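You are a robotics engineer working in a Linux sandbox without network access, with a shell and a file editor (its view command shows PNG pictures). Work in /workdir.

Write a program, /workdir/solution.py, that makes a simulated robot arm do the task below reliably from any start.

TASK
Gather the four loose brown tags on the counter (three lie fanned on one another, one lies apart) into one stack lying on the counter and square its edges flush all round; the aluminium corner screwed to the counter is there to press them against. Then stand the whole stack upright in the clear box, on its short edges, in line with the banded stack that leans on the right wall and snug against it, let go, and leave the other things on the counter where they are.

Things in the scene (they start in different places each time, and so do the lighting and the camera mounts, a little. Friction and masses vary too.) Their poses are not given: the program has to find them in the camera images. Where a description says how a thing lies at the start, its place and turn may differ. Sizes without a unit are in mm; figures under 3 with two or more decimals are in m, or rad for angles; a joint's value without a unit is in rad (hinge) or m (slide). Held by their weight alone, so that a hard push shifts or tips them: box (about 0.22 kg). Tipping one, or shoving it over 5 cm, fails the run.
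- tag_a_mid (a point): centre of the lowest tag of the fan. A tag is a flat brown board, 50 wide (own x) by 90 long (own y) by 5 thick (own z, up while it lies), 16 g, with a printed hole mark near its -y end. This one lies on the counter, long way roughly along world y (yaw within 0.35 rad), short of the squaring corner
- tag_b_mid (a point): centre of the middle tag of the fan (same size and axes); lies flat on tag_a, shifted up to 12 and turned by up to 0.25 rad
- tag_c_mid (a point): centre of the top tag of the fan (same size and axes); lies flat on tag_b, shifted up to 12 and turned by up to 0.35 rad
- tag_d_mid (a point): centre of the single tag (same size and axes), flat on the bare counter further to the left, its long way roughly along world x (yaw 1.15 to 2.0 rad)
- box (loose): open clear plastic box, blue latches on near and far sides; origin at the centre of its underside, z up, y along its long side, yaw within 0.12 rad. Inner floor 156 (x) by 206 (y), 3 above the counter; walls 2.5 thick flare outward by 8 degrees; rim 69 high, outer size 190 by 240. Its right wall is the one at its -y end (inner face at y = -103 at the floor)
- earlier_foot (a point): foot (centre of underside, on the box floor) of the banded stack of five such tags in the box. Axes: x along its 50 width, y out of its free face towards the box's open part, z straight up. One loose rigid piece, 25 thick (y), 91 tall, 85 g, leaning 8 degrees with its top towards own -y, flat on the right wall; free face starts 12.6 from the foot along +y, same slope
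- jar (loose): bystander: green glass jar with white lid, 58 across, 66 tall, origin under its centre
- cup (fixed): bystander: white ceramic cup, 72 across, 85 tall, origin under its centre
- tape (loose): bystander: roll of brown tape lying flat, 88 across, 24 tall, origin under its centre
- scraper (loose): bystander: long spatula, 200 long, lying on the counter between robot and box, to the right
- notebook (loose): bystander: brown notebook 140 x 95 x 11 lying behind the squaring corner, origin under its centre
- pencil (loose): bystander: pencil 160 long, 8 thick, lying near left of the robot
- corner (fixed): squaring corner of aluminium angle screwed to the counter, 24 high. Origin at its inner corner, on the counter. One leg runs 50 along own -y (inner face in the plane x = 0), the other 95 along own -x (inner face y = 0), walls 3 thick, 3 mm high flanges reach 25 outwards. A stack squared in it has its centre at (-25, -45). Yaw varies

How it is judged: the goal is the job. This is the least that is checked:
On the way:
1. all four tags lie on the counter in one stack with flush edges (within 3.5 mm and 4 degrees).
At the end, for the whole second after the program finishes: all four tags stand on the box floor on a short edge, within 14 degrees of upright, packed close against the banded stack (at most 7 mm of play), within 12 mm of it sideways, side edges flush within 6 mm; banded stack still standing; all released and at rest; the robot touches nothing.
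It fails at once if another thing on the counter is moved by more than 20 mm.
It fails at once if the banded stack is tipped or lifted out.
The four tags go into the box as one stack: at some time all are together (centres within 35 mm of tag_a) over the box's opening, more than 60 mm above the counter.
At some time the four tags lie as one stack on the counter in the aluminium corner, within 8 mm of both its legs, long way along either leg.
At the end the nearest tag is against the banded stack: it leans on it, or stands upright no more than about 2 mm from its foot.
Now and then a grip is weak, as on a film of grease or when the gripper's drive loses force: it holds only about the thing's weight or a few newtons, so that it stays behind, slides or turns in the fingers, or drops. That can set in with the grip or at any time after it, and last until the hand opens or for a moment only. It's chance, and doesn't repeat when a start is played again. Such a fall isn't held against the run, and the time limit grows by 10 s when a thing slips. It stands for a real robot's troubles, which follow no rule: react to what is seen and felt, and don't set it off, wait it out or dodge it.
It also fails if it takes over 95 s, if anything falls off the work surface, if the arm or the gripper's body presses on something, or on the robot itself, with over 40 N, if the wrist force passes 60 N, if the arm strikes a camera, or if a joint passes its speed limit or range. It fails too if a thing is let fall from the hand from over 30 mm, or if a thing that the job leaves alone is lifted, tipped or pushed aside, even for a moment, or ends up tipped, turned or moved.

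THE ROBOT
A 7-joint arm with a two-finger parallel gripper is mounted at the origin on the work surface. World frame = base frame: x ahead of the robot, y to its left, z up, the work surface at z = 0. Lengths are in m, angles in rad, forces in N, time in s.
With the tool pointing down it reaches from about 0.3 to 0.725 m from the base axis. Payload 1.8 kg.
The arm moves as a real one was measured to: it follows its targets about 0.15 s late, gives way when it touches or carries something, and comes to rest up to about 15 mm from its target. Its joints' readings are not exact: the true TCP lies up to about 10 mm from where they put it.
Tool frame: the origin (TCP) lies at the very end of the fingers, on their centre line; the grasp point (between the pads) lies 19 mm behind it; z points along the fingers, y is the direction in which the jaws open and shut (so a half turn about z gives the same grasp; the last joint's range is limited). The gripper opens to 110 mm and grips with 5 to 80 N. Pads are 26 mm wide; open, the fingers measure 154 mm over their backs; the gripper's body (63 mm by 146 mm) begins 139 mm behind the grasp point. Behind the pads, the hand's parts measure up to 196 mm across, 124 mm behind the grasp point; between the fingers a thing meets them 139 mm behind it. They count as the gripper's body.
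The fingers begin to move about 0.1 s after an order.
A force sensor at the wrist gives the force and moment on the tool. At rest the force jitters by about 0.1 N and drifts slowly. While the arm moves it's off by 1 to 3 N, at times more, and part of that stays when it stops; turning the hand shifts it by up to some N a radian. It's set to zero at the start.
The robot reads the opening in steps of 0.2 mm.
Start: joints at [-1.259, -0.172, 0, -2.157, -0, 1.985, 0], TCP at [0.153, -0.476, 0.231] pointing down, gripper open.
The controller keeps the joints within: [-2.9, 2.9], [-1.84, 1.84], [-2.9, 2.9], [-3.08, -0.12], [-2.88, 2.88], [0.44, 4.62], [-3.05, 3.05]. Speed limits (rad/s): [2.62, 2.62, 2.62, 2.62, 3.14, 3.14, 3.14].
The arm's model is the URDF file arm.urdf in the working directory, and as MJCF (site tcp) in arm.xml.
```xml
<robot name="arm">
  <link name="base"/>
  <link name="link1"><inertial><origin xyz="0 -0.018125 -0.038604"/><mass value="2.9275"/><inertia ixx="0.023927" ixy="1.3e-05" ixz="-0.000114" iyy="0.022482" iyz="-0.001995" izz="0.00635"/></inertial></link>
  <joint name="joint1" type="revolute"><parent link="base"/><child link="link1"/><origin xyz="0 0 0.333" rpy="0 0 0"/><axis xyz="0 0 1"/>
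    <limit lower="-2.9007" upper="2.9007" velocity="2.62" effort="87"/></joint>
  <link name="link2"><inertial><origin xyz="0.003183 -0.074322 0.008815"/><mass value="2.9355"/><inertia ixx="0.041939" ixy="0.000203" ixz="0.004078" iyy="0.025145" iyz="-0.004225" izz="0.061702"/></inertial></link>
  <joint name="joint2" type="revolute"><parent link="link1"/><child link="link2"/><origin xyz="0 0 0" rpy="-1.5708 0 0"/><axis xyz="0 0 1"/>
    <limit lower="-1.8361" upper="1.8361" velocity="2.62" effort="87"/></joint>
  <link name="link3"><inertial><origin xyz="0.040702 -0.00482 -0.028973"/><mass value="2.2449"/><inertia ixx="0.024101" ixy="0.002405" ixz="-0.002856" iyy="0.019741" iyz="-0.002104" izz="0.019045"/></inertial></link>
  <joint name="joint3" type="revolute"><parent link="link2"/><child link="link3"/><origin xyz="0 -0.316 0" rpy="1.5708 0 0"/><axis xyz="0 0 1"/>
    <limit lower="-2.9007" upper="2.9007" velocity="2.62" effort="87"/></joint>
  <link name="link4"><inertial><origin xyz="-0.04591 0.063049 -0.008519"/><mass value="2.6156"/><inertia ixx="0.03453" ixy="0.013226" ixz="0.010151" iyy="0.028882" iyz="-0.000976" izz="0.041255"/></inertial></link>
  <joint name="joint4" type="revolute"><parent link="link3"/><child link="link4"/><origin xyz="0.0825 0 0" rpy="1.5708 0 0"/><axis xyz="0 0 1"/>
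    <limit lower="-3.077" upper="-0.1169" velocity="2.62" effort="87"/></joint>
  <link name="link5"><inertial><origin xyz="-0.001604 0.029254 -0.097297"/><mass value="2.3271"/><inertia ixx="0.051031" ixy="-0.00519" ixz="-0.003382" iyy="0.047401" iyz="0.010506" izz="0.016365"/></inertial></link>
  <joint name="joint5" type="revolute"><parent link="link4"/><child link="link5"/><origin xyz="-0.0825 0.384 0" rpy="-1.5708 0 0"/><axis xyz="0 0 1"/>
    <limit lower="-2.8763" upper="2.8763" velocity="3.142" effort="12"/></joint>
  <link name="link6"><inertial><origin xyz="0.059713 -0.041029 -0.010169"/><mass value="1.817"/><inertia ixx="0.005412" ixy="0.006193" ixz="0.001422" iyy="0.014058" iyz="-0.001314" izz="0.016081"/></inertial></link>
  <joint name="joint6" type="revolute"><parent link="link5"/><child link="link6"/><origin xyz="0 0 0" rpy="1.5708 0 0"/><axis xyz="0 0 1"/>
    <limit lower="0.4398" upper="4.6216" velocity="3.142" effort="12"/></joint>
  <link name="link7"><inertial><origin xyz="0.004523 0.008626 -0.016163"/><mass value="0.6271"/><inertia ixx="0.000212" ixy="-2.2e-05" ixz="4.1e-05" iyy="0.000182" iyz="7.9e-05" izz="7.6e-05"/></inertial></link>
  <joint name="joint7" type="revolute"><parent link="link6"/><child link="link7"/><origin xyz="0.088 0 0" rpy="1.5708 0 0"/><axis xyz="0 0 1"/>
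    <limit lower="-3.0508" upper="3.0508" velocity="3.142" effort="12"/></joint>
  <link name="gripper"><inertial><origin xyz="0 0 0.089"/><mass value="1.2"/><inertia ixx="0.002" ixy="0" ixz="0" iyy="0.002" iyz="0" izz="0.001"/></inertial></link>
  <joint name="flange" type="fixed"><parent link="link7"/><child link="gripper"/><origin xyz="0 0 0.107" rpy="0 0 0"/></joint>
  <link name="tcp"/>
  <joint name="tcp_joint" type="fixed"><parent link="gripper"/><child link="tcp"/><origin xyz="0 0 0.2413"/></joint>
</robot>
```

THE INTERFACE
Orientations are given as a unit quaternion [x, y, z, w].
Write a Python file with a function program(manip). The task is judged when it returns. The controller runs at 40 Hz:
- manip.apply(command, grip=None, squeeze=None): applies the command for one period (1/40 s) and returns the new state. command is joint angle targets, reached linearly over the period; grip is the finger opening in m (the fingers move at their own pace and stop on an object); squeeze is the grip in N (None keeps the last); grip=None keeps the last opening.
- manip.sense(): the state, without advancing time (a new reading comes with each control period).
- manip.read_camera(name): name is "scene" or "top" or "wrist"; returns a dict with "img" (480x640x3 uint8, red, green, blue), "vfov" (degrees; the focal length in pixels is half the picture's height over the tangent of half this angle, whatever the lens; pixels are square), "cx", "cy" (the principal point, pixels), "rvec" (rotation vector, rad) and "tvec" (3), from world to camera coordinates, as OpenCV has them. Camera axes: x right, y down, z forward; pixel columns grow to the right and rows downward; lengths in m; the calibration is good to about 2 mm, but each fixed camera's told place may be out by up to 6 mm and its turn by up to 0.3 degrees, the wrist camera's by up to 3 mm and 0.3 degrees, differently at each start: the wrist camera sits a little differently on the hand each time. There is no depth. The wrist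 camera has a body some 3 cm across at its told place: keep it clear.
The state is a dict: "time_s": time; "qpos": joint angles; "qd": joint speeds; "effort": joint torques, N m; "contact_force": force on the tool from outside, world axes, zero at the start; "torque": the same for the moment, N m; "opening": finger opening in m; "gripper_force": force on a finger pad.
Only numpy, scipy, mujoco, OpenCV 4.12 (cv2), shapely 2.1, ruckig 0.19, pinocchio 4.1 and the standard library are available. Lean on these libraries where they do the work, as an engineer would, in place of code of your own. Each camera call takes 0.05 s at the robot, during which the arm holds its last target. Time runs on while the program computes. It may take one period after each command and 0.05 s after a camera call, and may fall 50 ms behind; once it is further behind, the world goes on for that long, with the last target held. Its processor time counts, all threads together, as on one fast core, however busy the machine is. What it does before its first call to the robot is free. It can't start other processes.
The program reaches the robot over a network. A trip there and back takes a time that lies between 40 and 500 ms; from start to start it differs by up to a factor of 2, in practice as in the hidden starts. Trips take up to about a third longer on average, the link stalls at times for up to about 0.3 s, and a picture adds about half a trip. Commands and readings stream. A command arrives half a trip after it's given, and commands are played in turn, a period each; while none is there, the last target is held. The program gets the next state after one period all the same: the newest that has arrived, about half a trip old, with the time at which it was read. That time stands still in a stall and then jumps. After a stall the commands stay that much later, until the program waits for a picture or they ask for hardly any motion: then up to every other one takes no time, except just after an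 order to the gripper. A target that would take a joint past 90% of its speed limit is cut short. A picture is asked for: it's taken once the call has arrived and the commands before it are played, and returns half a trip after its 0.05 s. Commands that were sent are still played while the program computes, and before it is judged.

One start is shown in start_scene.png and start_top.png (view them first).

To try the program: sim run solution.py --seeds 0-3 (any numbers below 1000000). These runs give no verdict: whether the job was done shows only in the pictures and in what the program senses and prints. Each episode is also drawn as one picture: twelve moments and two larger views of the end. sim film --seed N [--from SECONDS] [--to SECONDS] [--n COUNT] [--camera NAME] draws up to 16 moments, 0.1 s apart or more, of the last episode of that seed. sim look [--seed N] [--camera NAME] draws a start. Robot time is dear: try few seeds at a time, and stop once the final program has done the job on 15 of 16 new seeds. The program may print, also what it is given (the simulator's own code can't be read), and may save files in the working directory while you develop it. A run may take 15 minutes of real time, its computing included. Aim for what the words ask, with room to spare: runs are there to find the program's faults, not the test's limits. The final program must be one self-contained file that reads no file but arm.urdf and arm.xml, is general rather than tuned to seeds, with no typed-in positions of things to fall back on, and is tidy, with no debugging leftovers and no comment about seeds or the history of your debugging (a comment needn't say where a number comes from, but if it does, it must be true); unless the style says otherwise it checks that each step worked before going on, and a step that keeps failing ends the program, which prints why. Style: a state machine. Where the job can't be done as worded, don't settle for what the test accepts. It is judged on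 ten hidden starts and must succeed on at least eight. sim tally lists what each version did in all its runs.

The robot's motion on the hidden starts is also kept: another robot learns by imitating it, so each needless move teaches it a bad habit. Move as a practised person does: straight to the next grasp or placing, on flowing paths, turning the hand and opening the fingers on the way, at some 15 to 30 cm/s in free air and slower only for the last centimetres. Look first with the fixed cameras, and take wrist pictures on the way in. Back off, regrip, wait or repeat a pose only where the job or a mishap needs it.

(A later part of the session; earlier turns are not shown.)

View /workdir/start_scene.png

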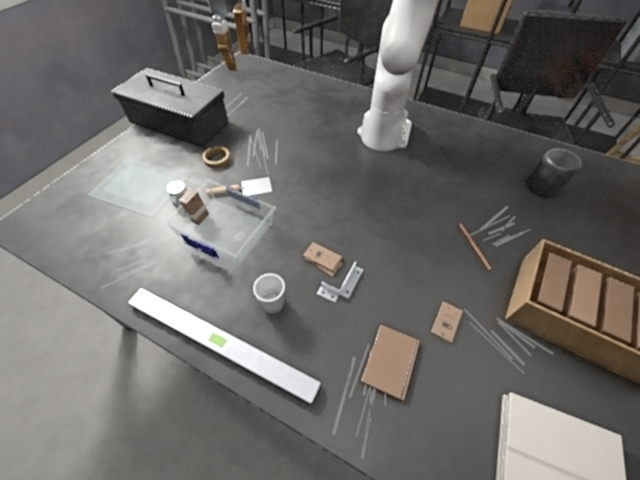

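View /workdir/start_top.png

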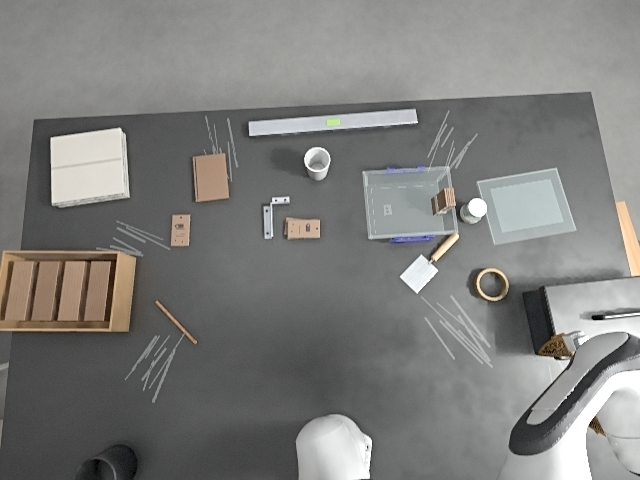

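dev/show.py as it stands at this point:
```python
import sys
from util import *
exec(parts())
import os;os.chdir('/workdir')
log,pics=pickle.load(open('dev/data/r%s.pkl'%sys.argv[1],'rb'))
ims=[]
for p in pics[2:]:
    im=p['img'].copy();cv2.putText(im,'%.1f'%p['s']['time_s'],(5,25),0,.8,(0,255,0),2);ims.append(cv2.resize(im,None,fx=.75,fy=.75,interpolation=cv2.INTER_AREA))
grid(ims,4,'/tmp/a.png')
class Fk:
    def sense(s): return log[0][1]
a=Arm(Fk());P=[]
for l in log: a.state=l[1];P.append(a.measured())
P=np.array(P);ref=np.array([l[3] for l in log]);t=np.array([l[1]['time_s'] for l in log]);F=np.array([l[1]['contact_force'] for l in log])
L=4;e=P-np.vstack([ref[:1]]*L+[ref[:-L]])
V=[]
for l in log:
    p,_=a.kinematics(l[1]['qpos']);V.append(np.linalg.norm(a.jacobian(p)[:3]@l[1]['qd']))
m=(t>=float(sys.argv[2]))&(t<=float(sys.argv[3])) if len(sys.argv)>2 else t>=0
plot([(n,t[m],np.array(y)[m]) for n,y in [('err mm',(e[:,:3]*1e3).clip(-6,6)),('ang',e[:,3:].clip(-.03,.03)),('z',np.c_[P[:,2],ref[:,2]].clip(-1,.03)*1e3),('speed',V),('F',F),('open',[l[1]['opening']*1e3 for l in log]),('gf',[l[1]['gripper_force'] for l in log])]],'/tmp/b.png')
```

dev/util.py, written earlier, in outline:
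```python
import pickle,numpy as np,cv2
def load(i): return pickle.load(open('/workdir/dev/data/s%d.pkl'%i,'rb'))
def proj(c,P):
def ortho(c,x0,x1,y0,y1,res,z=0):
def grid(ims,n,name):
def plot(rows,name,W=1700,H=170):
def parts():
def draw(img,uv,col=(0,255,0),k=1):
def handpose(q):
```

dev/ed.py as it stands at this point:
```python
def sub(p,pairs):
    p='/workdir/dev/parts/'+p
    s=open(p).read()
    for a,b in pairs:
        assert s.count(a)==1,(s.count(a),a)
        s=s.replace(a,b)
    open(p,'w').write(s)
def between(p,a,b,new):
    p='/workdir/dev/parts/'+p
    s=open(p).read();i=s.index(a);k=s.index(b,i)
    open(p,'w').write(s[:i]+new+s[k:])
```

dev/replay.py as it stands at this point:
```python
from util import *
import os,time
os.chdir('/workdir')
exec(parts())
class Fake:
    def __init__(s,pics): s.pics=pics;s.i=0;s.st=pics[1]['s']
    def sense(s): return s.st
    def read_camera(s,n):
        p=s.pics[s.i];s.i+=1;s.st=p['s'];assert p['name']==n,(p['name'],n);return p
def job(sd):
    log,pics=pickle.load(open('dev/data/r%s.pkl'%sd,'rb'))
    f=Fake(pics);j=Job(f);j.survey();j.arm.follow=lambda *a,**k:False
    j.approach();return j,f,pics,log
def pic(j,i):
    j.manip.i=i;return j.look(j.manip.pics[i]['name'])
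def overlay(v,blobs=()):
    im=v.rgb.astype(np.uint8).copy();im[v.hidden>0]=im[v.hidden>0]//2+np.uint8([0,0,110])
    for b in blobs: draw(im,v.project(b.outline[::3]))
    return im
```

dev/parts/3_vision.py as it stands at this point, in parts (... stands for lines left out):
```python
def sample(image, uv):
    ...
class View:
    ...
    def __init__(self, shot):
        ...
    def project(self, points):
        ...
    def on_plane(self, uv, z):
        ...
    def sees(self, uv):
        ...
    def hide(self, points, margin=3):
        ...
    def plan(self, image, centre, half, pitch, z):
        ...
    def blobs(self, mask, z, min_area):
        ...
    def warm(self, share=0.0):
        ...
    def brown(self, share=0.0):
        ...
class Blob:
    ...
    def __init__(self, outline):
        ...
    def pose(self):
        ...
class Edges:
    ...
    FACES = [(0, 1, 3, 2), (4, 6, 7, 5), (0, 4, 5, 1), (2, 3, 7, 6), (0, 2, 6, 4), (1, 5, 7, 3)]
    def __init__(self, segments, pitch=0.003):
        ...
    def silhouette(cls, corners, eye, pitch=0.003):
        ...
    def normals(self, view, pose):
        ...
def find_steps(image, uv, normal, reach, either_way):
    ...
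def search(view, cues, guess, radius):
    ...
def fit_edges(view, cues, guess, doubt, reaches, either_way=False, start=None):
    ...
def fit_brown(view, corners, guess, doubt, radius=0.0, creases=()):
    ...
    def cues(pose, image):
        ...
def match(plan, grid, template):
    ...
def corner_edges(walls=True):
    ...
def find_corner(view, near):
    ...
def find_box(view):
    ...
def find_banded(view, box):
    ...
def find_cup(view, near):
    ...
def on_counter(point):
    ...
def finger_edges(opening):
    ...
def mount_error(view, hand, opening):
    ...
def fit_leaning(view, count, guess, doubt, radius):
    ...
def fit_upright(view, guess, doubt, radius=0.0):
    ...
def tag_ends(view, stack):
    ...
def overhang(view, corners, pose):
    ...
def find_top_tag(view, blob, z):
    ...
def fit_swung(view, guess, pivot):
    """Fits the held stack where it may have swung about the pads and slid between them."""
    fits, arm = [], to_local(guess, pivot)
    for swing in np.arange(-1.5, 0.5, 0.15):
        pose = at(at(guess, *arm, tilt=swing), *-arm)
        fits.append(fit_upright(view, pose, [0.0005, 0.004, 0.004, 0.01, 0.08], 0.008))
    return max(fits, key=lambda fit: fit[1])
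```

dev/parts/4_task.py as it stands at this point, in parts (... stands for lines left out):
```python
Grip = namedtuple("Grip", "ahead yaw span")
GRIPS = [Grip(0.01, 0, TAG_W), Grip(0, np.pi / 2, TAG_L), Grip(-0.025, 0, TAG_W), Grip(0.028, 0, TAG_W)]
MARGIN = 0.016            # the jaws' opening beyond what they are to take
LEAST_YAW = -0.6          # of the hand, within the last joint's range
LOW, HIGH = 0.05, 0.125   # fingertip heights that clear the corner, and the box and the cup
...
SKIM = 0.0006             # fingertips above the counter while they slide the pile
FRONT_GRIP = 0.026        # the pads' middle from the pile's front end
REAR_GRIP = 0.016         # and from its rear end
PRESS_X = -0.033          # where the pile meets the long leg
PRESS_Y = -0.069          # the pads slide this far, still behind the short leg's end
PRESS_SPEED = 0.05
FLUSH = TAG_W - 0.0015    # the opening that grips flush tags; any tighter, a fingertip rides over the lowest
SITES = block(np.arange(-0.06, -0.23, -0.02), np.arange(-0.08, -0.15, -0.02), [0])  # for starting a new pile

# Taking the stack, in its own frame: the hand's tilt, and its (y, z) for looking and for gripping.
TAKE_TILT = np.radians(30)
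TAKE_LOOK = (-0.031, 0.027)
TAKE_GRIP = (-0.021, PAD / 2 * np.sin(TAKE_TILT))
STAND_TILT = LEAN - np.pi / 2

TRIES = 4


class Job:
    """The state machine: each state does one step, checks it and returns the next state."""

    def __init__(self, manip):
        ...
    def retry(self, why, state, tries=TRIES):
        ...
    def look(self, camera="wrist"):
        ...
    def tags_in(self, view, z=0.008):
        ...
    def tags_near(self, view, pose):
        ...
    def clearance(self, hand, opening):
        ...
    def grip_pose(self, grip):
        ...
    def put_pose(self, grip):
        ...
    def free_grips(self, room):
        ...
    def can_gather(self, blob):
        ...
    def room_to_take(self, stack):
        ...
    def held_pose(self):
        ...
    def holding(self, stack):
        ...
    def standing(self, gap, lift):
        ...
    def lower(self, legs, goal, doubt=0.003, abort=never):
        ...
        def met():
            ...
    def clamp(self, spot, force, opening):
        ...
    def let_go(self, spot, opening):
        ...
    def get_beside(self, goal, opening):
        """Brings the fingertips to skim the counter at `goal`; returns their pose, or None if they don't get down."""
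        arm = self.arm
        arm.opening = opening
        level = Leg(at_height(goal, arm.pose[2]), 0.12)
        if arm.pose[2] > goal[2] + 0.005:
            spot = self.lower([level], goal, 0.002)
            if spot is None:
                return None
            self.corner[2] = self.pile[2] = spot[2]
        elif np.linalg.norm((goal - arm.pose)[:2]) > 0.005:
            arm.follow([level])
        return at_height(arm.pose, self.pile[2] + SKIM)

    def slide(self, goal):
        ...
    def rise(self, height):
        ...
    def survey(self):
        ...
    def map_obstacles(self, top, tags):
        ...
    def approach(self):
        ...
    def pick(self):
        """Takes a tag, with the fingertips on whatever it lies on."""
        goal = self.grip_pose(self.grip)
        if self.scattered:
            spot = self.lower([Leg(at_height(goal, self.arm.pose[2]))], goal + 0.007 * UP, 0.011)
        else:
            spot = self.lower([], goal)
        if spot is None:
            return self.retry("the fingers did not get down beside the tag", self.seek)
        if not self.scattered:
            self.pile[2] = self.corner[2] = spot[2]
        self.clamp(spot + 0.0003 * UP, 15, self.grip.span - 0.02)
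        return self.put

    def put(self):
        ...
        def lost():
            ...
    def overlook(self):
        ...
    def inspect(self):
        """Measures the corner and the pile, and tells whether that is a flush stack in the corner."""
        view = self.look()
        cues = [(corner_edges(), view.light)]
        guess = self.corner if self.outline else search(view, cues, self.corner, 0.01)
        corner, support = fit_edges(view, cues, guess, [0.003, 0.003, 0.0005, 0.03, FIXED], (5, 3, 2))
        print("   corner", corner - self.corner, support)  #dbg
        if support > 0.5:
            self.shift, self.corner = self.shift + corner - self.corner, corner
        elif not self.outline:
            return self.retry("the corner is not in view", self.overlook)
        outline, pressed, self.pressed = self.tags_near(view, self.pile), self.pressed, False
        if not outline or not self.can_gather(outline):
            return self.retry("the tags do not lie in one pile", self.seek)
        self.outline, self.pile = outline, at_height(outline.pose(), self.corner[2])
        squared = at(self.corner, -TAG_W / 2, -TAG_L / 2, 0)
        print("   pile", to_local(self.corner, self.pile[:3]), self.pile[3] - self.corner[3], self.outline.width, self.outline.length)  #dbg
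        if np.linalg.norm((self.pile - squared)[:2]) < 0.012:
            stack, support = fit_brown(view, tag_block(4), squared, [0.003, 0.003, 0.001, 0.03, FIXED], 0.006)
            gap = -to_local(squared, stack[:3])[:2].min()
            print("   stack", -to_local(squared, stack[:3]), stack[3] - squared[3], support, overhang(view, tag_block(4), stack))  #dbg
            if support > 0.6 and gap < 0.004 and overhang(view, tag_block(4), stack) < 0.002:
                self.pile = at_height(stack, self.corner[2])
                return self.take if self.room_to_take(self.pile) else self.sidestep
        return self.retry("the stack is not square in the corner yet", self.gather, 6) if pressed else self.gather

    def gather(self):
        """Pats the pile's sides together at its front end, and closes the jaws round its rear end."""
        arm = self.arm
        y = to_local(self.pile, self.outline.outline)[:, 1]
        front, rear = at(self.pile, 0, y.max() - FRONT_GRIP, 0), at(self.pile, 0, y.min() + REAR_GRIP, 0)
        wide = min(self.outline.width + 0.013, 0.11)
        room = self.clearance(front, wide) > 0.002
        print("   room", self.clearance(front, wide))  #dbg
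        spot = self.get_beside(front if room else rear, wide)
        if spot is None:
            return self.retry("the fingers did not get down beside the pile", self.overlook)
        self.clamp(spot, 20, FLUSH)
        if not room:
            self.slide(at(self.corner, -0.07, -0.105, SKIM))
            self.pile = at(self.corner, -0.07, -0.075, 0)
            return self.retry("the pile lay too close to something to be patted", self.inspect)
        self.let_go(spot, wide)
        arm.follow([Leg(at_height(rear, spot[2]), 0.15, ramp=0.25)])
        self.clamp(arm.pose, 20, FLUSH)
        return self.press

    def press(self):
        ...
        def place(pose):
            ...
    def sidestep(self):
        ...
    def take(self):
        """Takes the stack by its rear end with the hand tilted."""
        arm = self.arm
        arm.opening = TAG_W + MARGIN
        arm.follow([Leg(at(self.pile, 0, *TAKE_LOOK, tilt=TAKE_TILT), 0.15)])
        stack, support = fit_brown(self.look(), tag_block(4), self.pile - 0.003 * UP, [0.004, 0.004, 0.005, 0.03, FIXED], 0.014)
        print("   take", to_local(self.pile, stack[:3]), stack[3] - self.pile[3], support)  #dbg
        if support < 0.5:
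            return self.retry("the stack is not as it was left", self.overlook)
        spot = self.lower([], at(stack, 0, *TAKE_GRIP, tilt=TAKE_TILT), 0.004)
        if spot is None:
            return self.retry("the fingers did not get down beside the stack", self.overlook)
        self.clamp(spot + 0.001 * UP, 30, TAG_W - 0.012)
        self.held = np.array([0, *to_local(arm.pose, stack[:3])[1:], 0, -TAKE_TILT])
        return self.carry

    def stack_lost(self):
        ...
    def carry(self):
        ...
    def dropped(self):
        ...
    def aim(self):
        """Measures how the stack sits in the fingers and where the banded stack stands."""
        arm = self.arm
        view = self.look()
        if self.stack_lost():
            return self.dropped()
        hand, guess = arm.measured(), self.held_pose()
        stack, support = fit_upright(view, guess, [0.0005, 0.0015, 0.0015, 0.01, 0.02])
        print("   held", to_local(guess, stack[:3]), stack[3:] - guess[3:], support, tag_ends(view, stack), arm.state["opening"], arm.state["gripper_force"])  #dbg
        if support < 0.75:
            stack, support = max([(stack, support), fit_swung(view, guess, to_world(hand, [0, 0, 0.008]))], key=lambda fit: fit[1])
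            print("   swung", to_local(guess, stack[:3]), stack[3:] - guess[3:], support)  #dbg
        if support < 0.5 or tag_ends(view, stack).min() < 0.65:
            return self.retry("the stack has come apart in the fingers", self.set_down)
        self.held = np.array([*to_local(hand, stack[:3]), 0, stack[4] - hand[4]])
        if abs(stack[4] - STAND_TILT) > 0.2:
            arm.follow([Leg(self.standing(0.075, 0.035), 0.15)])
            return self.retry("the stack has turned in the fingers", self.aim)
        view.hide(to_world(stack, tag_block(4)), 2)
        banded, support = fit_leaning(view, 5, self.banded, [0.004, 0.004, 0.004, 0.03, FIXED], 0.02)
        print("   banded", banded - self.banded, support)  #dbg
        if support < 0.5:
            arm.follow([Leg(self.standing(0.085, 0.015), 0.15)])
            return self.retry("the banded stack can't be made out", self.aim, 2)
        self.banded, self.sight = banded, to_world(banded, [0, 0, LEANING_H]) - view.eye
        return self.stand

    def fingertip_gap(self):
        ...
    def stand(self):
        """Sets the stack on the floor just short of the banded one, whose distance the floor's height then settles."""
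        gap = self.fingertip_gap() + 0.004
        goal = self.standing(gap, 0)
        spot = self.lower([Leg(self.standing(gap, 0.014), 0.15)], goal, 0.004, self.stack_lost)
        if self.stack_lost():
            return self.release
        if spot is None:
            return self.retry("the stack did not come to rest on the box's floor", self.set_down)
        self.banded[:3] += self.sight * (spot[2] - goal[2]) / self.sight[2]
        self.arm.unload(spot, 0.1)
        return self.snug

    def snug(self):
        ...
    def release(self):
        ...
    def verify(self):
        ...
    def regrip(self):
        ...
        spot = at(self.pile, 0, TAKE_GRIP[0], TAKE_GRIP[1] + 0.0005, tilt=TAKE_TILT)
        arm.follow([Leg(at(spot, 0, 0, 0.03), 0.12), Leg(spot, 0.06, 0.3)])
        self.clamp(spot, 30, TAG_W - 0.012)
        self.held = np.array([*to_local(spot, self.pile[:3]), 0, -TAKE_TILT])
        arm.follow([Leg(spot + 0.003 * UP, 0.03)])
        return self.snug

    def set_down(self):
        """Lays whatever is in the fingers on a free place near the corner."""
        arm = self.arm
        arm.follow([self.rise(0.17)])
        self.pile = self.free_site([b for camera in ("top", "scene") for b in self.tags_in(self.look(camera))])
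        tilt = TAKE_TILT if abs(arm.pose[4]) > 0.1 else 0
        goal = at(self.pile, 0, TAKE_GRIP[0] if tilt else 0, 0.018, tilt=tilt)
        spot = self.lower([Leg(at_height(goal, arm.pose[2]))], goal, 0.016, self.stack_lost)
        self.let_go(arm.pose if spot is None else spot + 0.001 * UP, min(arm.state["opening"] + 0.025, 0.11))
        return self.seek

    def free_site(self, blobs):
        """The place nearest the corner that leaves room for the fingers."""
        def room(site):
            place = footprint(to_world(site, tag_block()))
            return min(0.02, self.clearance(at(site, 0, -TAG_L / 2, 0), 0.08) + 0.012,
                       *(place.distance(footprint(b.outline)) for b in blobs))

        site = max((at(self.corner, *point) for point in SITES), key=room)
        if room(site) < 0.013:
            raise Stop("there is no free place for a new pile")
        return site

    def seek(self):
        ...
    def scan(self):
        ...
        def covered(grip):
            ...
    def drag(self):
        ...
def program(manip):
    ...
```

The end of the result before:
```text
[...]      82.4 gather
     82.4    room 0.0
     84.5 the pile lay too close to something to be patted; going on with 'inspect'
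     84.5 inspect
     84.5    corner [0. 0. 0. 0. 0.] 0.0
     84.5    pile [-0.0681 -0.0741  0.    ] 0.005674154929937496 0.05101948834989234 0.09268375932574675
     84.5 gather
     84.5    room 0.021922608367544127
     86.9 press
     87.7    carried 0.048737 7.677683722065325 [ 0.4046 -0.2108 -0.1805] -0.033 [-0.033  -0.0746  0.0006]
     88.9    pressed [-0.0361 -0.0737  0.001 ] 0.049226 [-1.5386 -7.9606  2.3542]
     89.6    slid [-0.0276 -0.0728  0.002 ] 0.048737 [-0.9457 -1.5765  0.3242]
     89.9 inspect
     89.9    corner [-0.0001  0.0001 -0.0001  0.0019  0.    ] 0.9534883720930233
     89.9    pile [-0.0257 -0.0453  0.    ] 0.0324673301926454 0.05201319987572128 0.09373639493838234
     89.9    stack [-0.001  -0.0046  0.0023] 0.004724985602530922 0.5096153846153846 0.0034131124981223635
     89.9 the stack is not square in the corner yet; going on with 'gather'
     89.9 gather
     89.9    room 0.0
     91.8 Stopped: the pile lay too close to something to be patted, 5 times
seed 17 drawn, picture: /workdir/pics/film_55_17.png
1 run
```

```bash
cd /workdir/dev; python show.py 16 11 35; python - <<'P'
from util import *
log,pics=pickle.load(open('data/r16.pkl','rb'))
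ims=[]
for p in pics:
    if p['name']=='wrist' and any(0<p['s']['time_s']-t<.4 for t in (14.3,16.4,21,28.3,34.9,75.2)):
        ims.append(cv2.resize(p['img'][200:480,240:440],None,fx=2.4,fy=2.4,interpolation=cv2.INTER_CUBIC))
log,pics=pickle.load(open('data/r17.pkl','rb'))
for p in pics:
    if p['name']=='wrist' and any(0<p['s']['time_s']-t<.4 for t in (62.3,69.1)):
        ims.append(cv2.resize(p['img'][200:480,240:440],None,fx=2.4,fy=2.4,interpolation=cv2.INTER_CUBIC))
grid(ims,4,'/tmp/a.png')
grid([p['img'] for p in pics[6:15]],3,'/tmp/c.png')
P
```

View /tmp/a.png

View /tmp/b.png

View /tmp/c.png

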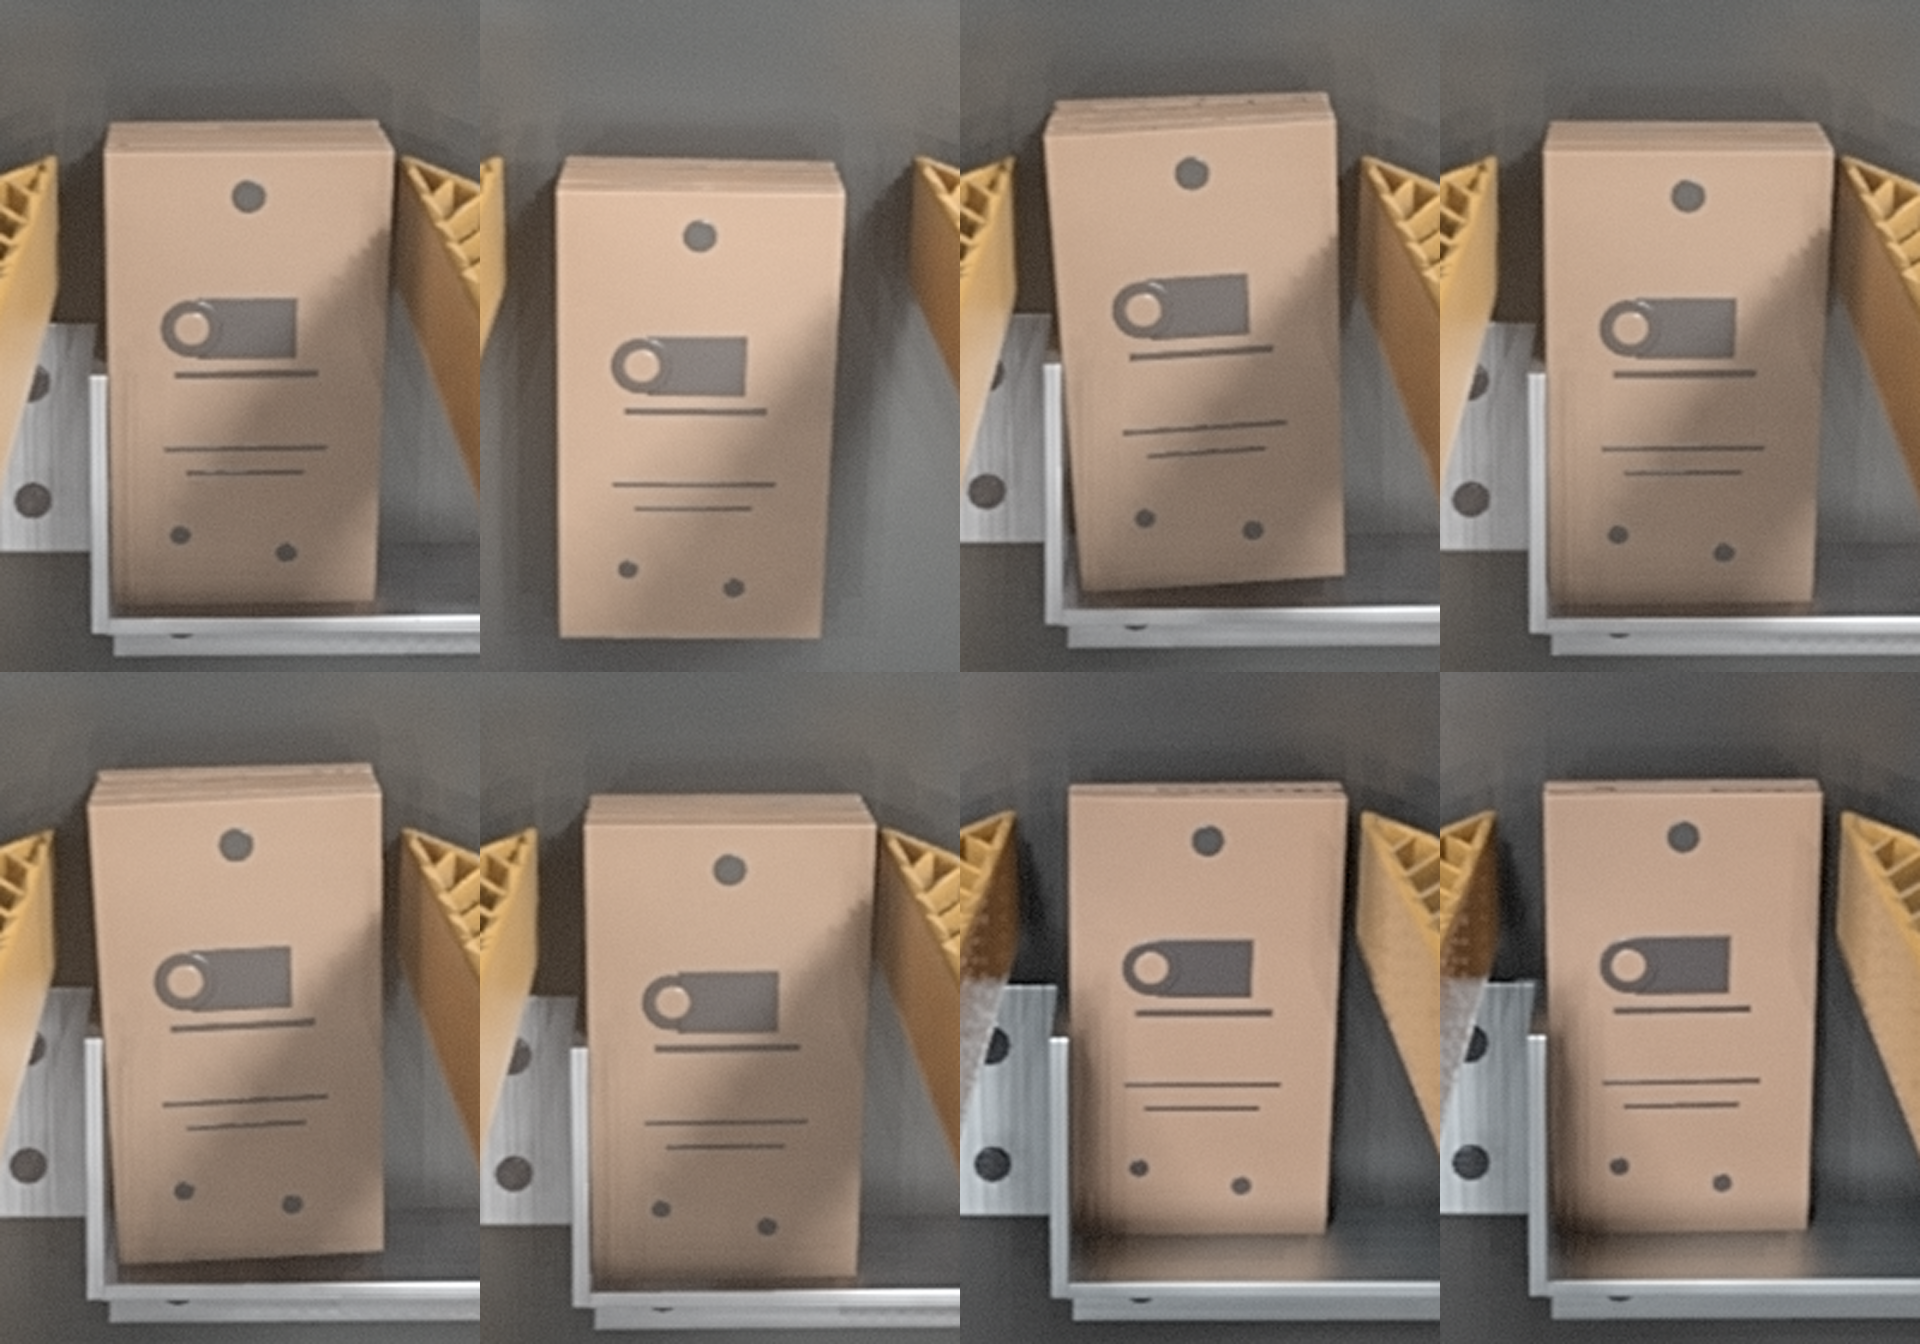

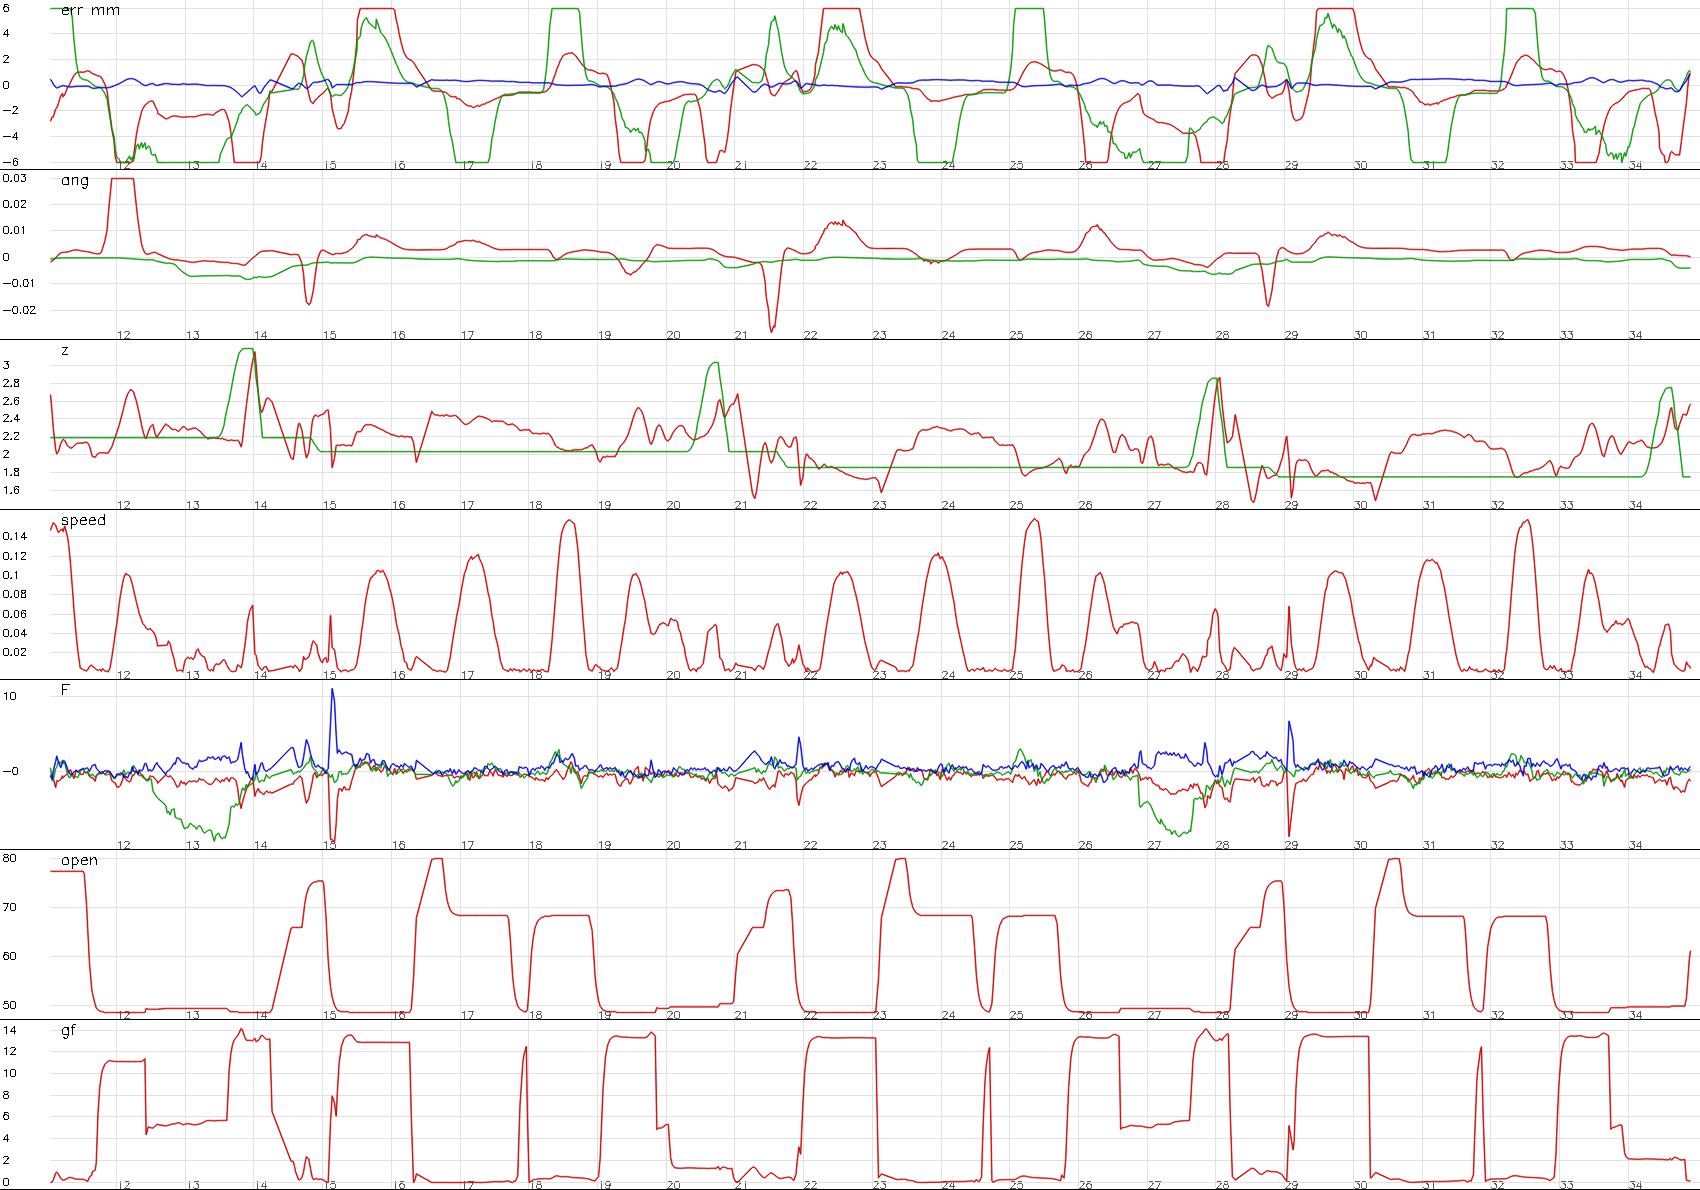

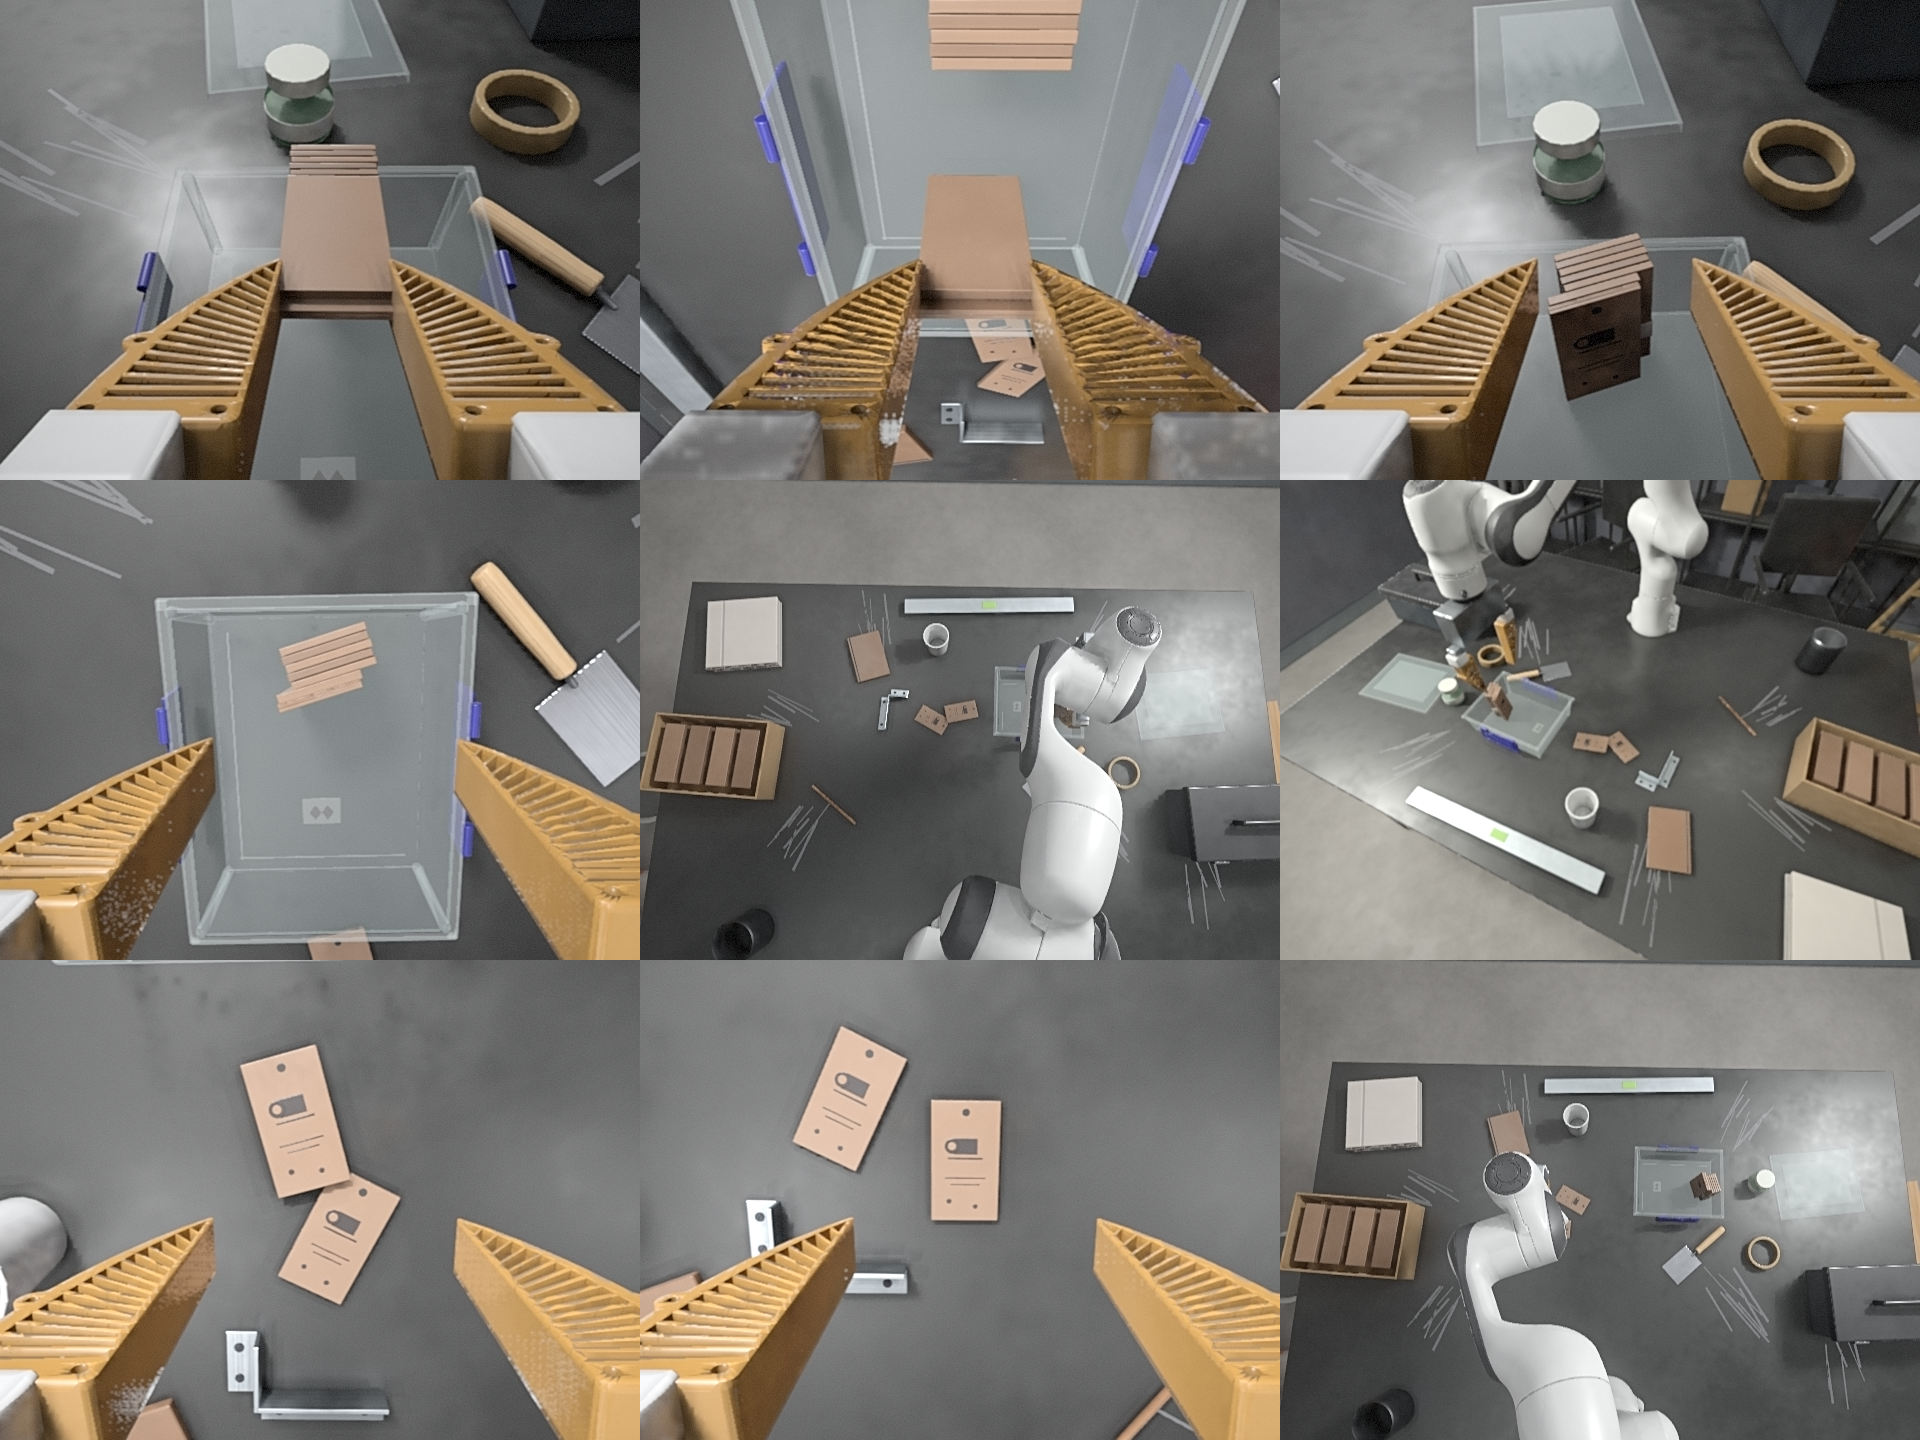

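```bash
cd /workdir/dev; python - <<'P'
from ed import *
T='4_task.py'
sub('3_vision.py',[('for swing in np.arange(-1.5, 0.5, 0.15):','for swing in np.linspace(-0.3, 0.3, 5):'),
('"""Fits the held stack where it may have swung about the pads and slid between them."""','"""Fits the held stack where it may have swung a little about the pads and slid between them."""')])
between(T,'        if np.linalg.norm((self.pile - squared)[:2]) < 0.012:','    def gather','''        if np.linalg.norm((self.pile - squared)[:2]) < 0.012:
            stack, support = fit_brown(view, tag_block(4), squared, [0.003, 0.003, 0.001, 0.03, FIXED], 0.006)
            gap = -to_local(squared, stack[:3])[:2].min()
            view.hide(to_world(self.corner, block((-LONG_LEG, 0), [0], (0, CORNER_H))), 1)  # it mirrors the stack
            print("   stack", -to_local(squared, stack[:3]), stack[3] - squared[3], support, overhang(view, tag_block(4), stack))  #dbg
            if support > 0.6 and gap < 0.0045 and overhang(view, tag_block(4), stack) < 0.0022:
                self.pile = at_height(stack, self.corner[2])
                return self.take if self.room_to_take(self.pile) else self.sidestep
        if not pressed:
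            return self.gather
        why = "the stack is not four flush tags in the corner"
        return self.retry(why, self.seek if self.mishaps[why] % 2 else self.gather)

''')
sub(T,[('self.pile - 0.003 * UP, [0.004, 0.004, 0.005, 0.03, FIXED], 0.014)','self.pile - 0.004 * UP, [0.004, 0.004, 0.001, 0.03, FIXED], 0.014)'),
('''        if support < 0.5 or tag_ends(view, stack).min() < 0.65:
            return self.retry("the stack has come apart in the fingers", self.set_down)
        self.held = np.array([*to_local(hand, stack[:3]), 0, stack[4] - hand[4]])
        if abs(stack[4] - STAND_TILT) > 0.2:
            arm.follow([Leg(self.standing(0.075, 0.035), 0.15)])
            return self.retry("the stack has turned in the fingers", self.aim)
''','''        if support < 0.6 or tag_ends(view, stack).min() < 0.65:
            return self.retry("the stack has turned or come apart in the fingers", self.set_down)
        self.held = np.array([*to_local(hand, stack[:3]), 0, stack[4] - hand[4]])
'''),
('''        if self.stack_lost():
            return self.release
        if spot is None:
            return self.retry("the stack did not come to rest on the box's floor", self.set_down)
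        self.banded[:3] += self.sight * (spot[2] - goal[2]) / self.sight[2]
''','''        if spot is None:
            down = self.stack_lost() or self.arm.pose[2] < goal[2] + 0.02
            return self.retry("the stack did not meet the box's floor as expected", self.release if down else self.set_down)
        self.banded[:3] += TOUCH_WEIGHT * self.sight * (spot[2] - goal[2]) / self.sight[2]
'''),
('STAND_TILT = LEAN - np.pi / 2\n','STAND_TILT = LEAN - np.pi / 2\nTOUCH_WEIGHT = 0.6  # trust in the floor\'s height by touch, against that by sight\n'),
])
between(T,'    def set_down','    def free_site','''    def set_down(self):
        """Lays whatever is in the fingers on a free place, drawing back on the way down so that hanging tags lie flat."""
        arm = self.arm
        arm.follow([self.rise(0.17)])
        self.pile = self.free_site([b for camera in ("top", "scene") for b in self.tags_in(self.look(camera))])
        tilt = TAKE_TILT if abs(arm.pose[4]) > 0.1 else 0
        back = TAKE_GRIP[0] if tilt else 0
        over, low, goal = (at(self.pile, 0, back + y, z, tilt=tilt) for y, z in ((0.055, 0.09), (0, 0.035), (0, 0.018)))
        arm.squeeze = 15
        legs = [Leg(at_height(over, arm.pose[2])), Leg(over, 0.15, 0.5), Leg(low, 0.07, 0.3)]
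        spot = self.lower(legs, goal, 0.013, self.stack_lost)
        self.let_go(arm.pose if spot is None else spot + 0.001 * UP, min(arm.state["opening"] + 0.025, 0.11))
        return self.seek

''')
P
cat > t10.py <<'P'
from replay import *
ims=[]
for sd,ts in ((16,(14.3,21,28.3,34.9,75.2)),(17,(14.5,62.3,75.9)),(14,(13.8,)),(15,(18.5,)),(6,(14.6,)),(13,(12.6,)),(11,(15.9,)),(12,(13.8,))):
    j,f,pics,log=job(sd);c=None
    for i,p in enumerate(pics):
        if p['name']=='wrist' and any(0<p['s']['time_s']-t<.5 for t in ts):
            v=pic(j,i);cues=[(corner_edges(),v.light)]
            if c is None: c=j.corner.copy();c[2]=j.arm.measured()[2]-.001;c=search(v,cues,c,.012)
            c,su=fit_edges(v,cues,c,[.003,.003,.0005,.03,FIXED],(5,3,2))
            sq=at(c,-.025,-.045,0);st,s2=fit_brown(v,tag_block(4),sq,[.003,.003,.001,.03,FIXED],.006);o=overhang(v,tag_block(4),st)
            v.hide(to_world(c, block((-LONG_LEG, 0), [0], (0, CORNER_H))), 1)
            print(sd,p['s']['time_s'],round(su,2),to_local(sq,st[:3]),round(s2,2),round(o*1e3,1),round(1e3*overhang(v,tag_block(4),st),1))
P
python t10.py | grep -v tag
```

```text
16 14.5083 0.95 [-0.0001 -0.0002  0.0003] 0.8 2.3 1.4
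16 21.2333 0.94 [-0.0004 -0.0025  0.0003] 0.85 2.3 2.3
16 28.4667 0.95 [-0.0001  0.0002  0.0003] 0.88 2.3 0.9
16 35.1917 0.95 [-0.0004 -0.003   0.0005] 0.86 1.8 1.8
16 75.4333 0.95 [-0.0002 -0.0001  0.0007] 0.8 1.8 1.4
17 14.6833 0.95 [-0.0002  0.      0.001 ] 0.84 0.0 0.0
17 62.5417 0.95 [-0.      0.0031 -0.0002] 0.79 2.8 2.8
17 76.0833 0.95 [ 0.      0.0031 -0.0003] 0.82 2.3 2.2
14 13.9167 0.95 [-0.0002  0.0007 -0.0001] 0.86 1.4 1.4
15 18.625 0.9 [-0.0001  0.0011  0.0001] 0.84 1.4 1.4
6 15.0333 0.95 [-0.0002 -0.0005  0.0008] 0.88 0.9 0.5
13 12.85 0.95 [-0.0001  0.0004 -0.0002] 0.87 1.4 0.9
11 16.1417 0.93 [-0.0002  0.0001 -0.0007] 0.88 0.5 0.5
12 14.025 0.92 [-0.0023  0.0008 -0.0004] 0.76 1.4 0.7
```

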